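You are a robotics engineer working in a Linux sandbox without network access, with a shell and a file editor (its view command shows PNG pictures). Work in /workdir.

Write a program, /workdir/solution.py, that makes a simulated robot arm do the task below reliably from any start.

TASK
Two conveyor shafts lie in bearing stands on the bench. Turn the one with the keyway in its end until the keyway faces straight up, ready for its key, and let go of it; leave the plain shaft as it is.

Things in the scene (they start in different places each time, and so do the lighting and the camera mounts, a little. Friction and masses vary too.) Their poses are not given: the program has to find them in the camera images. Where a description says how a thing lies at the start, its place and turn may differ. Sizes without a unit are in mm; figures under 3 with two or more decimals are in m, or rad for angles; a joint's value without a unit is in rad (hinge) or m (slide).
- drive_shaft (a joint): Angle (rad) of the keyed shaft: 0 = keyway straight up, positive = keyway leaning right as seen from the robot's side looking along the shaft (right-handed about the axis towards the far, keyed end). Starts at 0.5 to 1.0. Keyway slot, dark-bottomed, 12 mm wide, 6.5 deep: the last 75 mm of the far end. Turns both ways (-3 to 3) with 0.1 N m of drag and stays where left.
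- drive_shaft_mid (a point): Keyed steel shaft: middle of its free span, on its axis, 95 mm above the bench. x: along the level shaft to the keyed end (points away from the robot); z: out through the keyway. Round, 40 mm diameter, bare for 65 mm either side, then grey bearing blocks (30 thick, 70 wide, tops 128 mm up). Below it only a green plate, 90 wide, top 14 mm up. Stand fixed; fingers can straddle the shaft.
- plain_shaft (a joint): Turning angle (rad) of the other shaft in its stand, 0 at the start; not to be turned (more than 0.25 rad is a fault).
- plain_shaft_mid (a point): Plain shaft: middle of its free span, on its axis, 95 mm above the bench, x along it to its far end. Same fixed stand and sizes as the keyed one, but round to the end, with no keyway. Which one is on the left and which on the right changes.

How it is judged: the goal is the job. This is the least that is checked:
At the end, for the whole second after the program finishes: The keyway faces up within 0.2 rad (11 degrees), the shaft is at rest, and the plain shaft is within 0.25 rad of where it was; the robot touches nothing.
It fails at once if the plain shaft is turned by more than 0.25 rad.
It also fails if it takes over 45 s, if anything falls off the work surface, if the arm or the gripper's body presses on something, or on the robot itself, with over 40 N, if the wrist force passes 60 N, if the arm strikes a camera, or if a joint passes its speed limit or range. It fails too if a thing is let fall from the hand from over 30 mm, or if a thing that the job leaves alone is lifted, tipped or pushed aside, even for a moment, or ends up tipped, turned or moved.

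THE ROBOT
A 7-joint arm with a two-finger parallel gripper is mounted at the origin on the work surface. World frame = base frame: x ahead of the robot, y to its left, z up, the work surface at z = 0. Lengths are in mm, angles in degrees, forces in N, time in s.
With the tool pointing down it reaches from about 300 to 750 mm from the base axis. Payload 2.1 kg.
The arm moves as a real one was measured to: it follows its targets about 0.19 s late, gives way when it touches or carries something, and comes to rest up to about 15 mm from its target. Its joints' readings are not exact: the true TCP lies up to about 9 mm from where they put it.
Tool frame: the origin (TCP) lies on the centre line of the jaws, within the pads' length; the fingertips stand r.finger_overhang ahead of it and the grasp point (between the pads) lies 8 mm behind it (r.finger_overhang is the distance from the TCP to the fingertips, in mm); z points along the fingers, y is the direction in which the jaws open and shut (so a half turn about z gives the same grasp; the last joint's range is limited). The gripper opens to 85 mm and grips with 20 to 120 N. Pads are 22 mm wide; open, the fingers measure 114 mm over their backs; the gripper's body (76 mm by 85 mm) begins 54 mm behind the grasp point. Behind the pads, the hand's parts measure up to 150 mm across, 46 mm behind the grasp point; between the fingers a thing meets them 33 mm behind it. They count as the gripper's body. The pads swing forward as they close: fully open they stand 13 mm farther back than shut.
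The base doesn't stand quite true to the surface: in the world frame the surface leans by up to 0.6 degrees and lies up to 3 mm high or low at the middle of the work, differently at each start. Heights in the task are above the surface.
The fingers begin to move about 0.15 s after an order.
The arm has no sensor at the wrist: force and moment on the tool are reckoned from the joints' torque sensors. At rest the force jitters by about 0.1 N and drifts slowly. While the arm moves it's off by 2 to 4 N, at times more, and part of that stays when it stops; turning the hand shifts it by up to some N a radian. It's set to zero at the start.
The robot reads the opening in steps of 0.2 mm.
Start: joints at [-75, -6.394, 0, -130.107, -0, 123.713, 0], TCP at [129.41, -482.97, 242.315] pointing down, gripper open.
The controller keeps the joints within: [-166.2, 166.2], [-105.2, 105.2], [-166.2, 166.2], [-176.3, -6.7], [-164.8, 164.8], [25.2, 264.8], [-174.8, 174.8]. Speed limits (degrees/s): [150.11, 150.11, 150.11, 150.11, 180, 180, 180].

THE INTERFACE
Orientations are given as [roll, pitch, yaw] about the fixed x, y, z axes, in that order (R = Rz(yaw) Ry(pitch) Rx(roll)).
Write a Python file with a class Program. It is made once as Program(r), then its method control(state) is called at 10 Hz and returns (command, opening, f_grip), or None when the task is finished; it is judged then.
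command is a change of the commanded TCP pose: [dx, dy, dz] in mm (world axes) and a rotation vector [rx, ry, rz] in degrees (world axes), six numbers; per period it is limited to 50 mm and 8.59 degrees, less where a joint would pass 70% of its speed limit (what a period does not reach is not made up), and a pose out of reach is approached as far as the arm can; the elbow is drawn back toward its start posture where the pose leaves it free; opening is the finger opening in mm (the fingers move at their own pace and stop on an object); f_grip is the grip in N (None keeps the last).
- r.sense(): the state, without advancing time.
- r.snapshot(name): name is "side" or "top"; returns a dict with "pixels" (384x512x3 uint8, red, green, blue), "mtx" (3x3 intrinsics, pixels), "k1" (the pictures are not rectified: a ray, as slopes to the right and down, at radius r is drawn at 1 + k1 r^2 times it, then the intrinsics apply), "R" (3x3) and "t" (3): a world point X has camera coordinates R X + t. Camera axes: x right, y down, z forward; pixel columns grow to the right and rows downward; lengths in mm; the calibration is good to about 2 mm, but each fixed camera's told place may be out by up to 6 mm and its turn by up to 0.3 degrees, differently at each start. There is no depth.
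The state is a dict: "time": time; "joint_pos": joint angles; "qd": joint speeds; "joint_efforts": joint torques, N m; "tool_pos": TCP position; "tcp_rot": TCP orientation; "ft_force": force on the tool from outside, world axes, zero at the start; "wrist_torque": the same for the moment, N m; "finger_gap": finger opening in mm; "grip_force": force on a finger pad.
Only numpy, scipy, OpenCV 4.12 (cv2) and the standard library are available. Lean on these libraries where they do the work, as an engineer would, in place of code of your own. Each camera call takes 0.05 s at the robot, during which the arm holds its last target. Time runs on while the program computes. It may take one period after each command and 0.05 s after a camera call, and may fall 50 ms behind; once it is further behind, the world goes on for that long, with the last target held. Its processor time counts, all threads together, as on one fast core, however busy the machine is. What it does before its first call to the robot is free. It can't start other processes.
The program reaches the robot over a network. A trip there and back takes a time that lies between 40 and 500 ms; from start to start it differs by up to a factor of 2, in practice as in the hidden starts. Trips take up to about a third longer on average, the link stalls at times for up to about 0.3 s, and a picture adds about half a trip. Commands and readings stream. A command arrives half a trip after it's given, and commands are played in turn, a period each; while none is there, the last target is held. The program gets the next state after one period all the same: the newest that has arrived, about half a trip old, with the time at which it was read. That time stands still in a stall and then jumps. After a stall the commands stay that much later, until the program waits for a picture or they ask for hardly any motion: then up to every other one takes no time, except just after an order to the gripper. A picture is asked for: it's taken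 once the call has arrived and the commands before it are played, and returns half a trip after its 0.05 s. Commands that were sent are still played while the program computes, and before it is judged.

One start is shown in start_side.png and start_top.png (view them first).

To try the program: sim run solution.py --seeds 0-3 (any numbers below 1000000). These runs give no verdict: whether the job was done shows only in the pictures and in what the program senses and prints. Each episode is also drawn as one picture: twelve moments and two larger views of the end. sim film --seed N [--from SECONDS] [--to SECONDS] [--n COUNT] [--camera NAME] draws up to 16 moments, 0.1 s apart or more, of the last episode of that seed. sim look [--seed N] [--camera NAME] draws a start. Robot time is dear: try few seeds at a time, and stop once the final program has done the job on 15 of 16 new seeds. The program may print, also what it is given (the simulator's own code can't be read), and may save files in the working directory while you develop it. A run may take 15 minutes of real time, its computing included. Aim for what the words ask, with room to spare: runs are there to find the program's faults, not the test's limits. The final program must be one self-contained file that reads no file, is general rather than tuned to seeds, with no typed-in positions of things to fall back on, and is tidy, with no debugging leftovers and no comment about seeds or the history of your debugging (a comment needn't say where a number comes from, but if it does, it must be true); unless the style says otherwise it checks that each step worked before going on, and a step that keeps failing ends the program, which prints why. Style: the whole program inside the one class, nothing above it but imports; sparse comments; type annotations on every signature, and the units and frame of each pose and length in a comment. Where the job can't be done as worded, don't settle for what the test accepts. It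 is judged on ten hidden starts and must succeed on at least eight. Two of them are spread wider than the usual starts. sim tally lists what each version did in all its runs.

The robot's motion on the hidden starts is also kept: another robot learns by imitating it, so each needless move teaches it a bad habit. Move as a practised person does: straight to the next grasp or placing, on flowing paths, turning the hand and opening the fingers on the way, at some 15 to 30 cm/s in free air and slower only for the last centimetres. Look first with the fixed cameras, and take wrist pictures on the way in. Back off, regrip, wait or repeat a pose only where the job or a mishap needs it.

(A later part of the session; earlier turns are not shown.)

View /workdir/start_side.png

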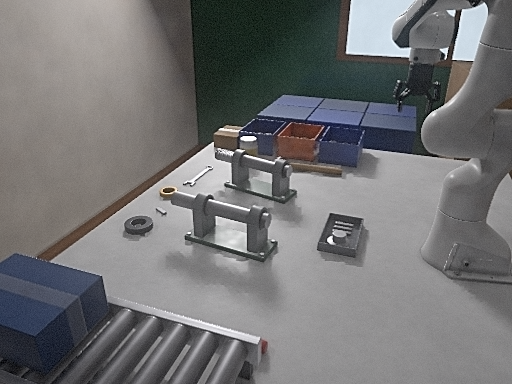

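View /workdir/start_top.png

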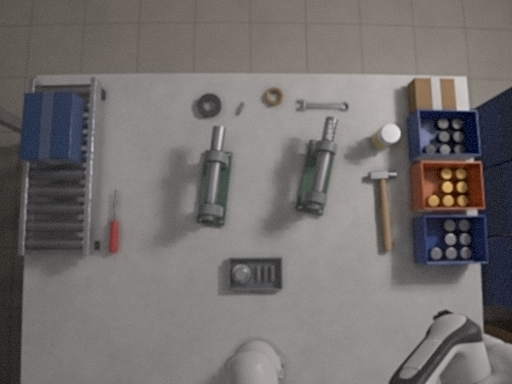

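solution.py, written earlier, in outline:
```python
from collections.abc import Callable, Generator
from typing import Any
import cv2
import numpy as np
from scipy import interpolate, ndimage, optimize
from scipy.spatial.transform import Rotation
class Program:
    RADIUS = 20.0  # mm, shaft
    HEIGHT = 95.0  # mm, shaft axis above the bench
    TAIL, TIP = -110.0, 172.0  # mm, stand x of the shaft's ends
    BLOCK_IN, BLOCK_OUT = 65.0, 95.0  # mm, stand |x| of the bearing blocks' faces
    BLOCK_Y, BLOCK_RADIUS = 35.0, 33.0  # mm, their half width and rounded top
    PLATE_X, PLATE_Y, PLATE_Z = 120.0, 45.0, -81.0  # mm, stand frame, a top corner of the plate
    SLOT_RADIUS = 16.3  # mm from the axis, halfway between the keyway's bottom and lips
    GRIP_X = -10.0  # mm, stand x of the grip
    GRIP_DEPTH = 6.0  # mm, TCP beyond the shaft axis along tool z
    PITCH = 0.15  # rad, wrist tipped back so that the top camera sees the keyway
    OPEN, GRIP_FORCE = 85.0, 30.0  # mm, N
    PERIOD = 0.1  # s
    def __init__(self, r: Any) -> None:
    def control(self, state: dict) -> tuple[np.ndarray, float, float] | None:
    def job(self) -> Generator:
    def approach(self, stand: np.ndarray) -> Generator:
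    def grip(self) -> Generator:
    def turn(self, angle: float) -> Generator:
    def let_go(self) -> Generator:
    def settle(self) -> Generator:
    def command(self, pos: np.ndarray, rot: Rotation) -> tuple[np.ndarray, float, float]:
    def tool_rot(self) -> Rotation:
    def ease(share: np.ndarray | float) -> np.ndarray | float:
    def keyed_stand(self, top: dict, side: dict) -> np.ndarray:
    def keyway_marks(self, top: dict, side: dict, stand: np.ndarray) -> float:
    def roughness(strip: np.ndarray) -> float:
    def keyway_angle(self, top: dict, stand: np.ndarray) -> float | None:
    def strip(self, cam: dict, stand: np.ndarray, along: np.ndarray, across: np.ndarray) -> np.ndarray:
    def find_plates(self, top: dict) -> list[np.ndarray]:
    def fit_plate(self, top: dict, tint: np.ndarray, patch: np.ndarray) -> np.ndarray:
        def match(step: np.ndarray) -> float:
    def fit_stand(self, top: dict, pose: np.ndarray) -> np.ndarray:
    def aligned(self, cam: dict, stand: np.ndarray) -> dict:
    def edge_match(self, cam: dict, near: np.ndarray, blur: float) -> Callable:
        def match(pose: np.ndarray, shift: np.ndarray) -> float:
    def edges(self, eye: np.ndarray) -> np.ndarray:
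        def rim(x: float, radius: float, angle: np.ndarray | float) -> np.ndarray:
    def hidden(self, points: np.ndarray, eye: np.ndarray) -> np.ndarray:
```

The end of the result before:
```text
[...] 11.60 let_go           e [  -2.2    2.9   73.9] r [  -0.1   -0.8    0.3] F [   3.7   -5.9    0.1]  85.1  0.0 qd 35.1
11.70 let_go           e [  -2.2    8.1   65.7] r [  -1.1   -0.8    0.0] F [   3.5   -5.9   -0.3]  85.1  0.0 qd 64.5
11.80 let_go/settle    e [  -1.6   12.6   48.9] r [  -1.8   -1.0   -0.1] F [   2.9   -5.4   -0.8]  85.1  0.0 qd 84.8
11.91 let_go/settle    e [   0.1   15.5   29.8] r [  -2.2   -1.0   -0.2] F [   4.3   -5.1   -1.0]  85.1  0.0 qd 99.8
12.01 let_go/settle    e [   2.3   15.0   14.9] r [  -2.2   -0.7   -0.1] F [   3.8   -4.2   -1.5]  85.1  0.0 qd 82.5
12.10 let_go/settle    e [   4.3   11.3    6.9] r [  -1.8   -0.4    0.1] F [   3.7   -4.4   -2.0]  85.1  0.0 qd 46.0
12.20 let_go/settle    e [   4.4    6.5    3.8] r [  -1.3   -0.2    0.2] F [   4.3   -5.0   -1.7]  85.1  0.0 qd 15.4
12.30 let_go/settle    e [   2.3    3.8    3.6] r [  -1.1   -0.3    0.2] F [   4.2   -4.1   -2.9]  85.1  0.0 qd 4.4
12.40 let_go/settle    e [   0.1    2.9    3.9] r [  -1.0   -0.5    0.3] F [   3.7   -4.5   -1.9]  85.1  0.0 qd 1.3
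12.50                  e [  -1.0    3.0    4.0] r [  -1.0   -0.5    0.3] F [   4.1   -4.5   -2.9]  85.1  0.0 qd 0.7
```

View /workdir/pics/film_6_1.png

```bash
cd /workdir; cat > ends.py <<'E'
import pickle,sys,numpy as np,cv2
from solution import Program
v=Program.__new__(Program); T=[]
for s in sys.argv[1:]:
    L=pickle.load(open(f'd/run{s}.pkl','rb')); P=[p for n,p in L['pics'] if n=='top']; t=[]
    for p in (P[0],P[1],P[-1]):
        S=v.strip(p,L['stand'],np.arange(185,40,-.4),np.arange(-30,30.1,.4))
        im=cv2.cvtColor(np.clip(S*1.3,0,255).astype(np.uint8),cv2.COLOR_GRAY2BGR)
        for u in(-20,20): im[::8,int((u+30)/.4)]=(0,0,255)
        im[:30,int(round((30-16.3*np.sin(v.view_angle(p,L['stand'])))/.4))]=(0,255,0)
        g=np.zeros((110,im.shape[1],3),np.uint8); pr=S[50:190].mean(0); g[:,[25,75,125]]=80
        cv2.polylines(g,[np.c_[np.arange(len(pr)),110-pr/2].astype(np.int32)],False,(255,255,255))
        t.append(np.vstack([im,g]))
    t=np.hstack(t+[0*t[0][:,:8]]); cv2.putText(t,s,(2,355),0,.7,(0,255,255)); T.append(t)
n=min(4,len(T)); T+=[0*T[0]]*(-len(T)%n)
cv2.imwrite('z.png',np.vstack([np.hstack(T[i:i+n]) for i in range(0,len(T),n)]))
E
python3 ends.py 0 1; python3 -c "
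import pickle
for s in (0,1):
  for l in pickle.load(open(f'd/run{s}.pkl','rb'))['log'][30::8]: print(s,l['ph'],l['joint_pos'].round())"
```

View /workdir/z.png

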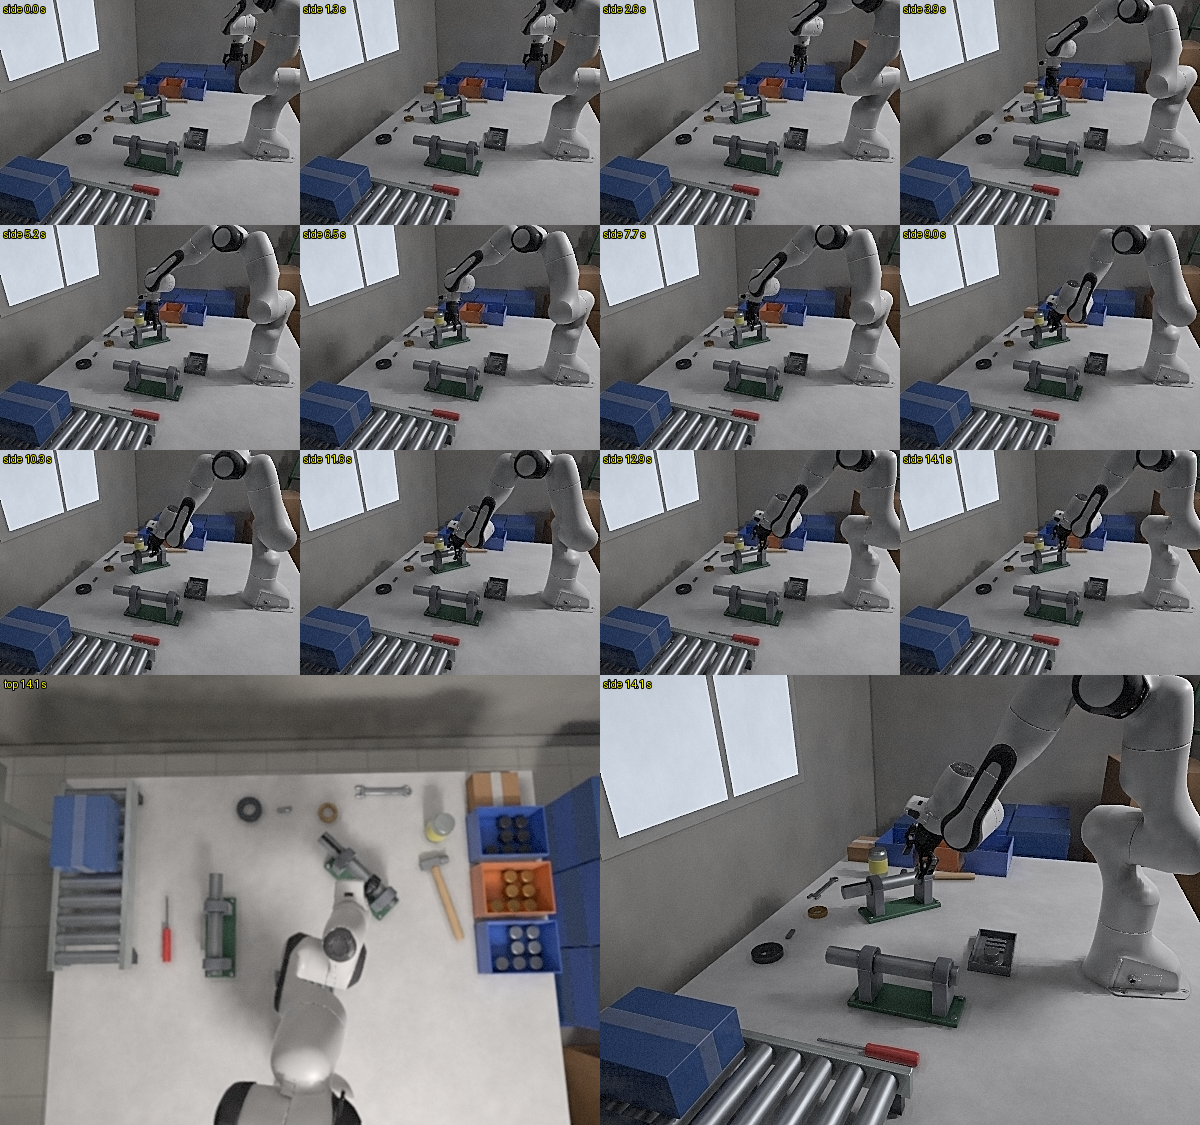

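```text
0 approach [ -13.   -5.   16. -137.   41.  132.  -23.]
0 approach [  -1.   17.   19. -129.   47.  150.  -27.]
0 grip [  -0.   20.   19. -127.   48.  152.  -28.]
0 turn [   1.   20.   18. -127.   47.  153.  -26.]
0 turn [  31.   19.   -6. -124.   -6.  151.   24.]
0 turn/settle [  47.   27.  -15. -112.  -28.  129.   46.]
0 let_go [  48.   28.  -15. -111.  -29.  128.   46.]
0 let_go/settle [  51.   24.  -14. -106.  -29.  119.   46.]
1 approach/settle [ -35.   26.   15. -110.    8.  128.  -69.]
1 approach/settle [ -33.   27.   13. -110.    8.  130.  -70.]
1 approach/settle [ -31.   27.   11. -110.    9.  130.  -70.]
1 grip [ -30.   27.   10. -110.    9.  131.  -71.]
1 turn [ -29.   26.    8. -111.    9.  135.  -71.]
1 turn [ -11.   19.   -7. -134.   -7.  177.  -56.]
1 turn/settle [  12.   22.  -30. -139.  -10.  189.  -49.]
1 turn/settle [  13.   22.  -29. -139.   -6.  190.  -52.]
1 let_go [  13.   22.  -29. -139.   -3.  190.  -55.]
1 let_go [  20.   20.  -35. -142.    1.  190.  -58.]
1  [  57.   12.  -70. -149.    4.  184.  -60.]
```

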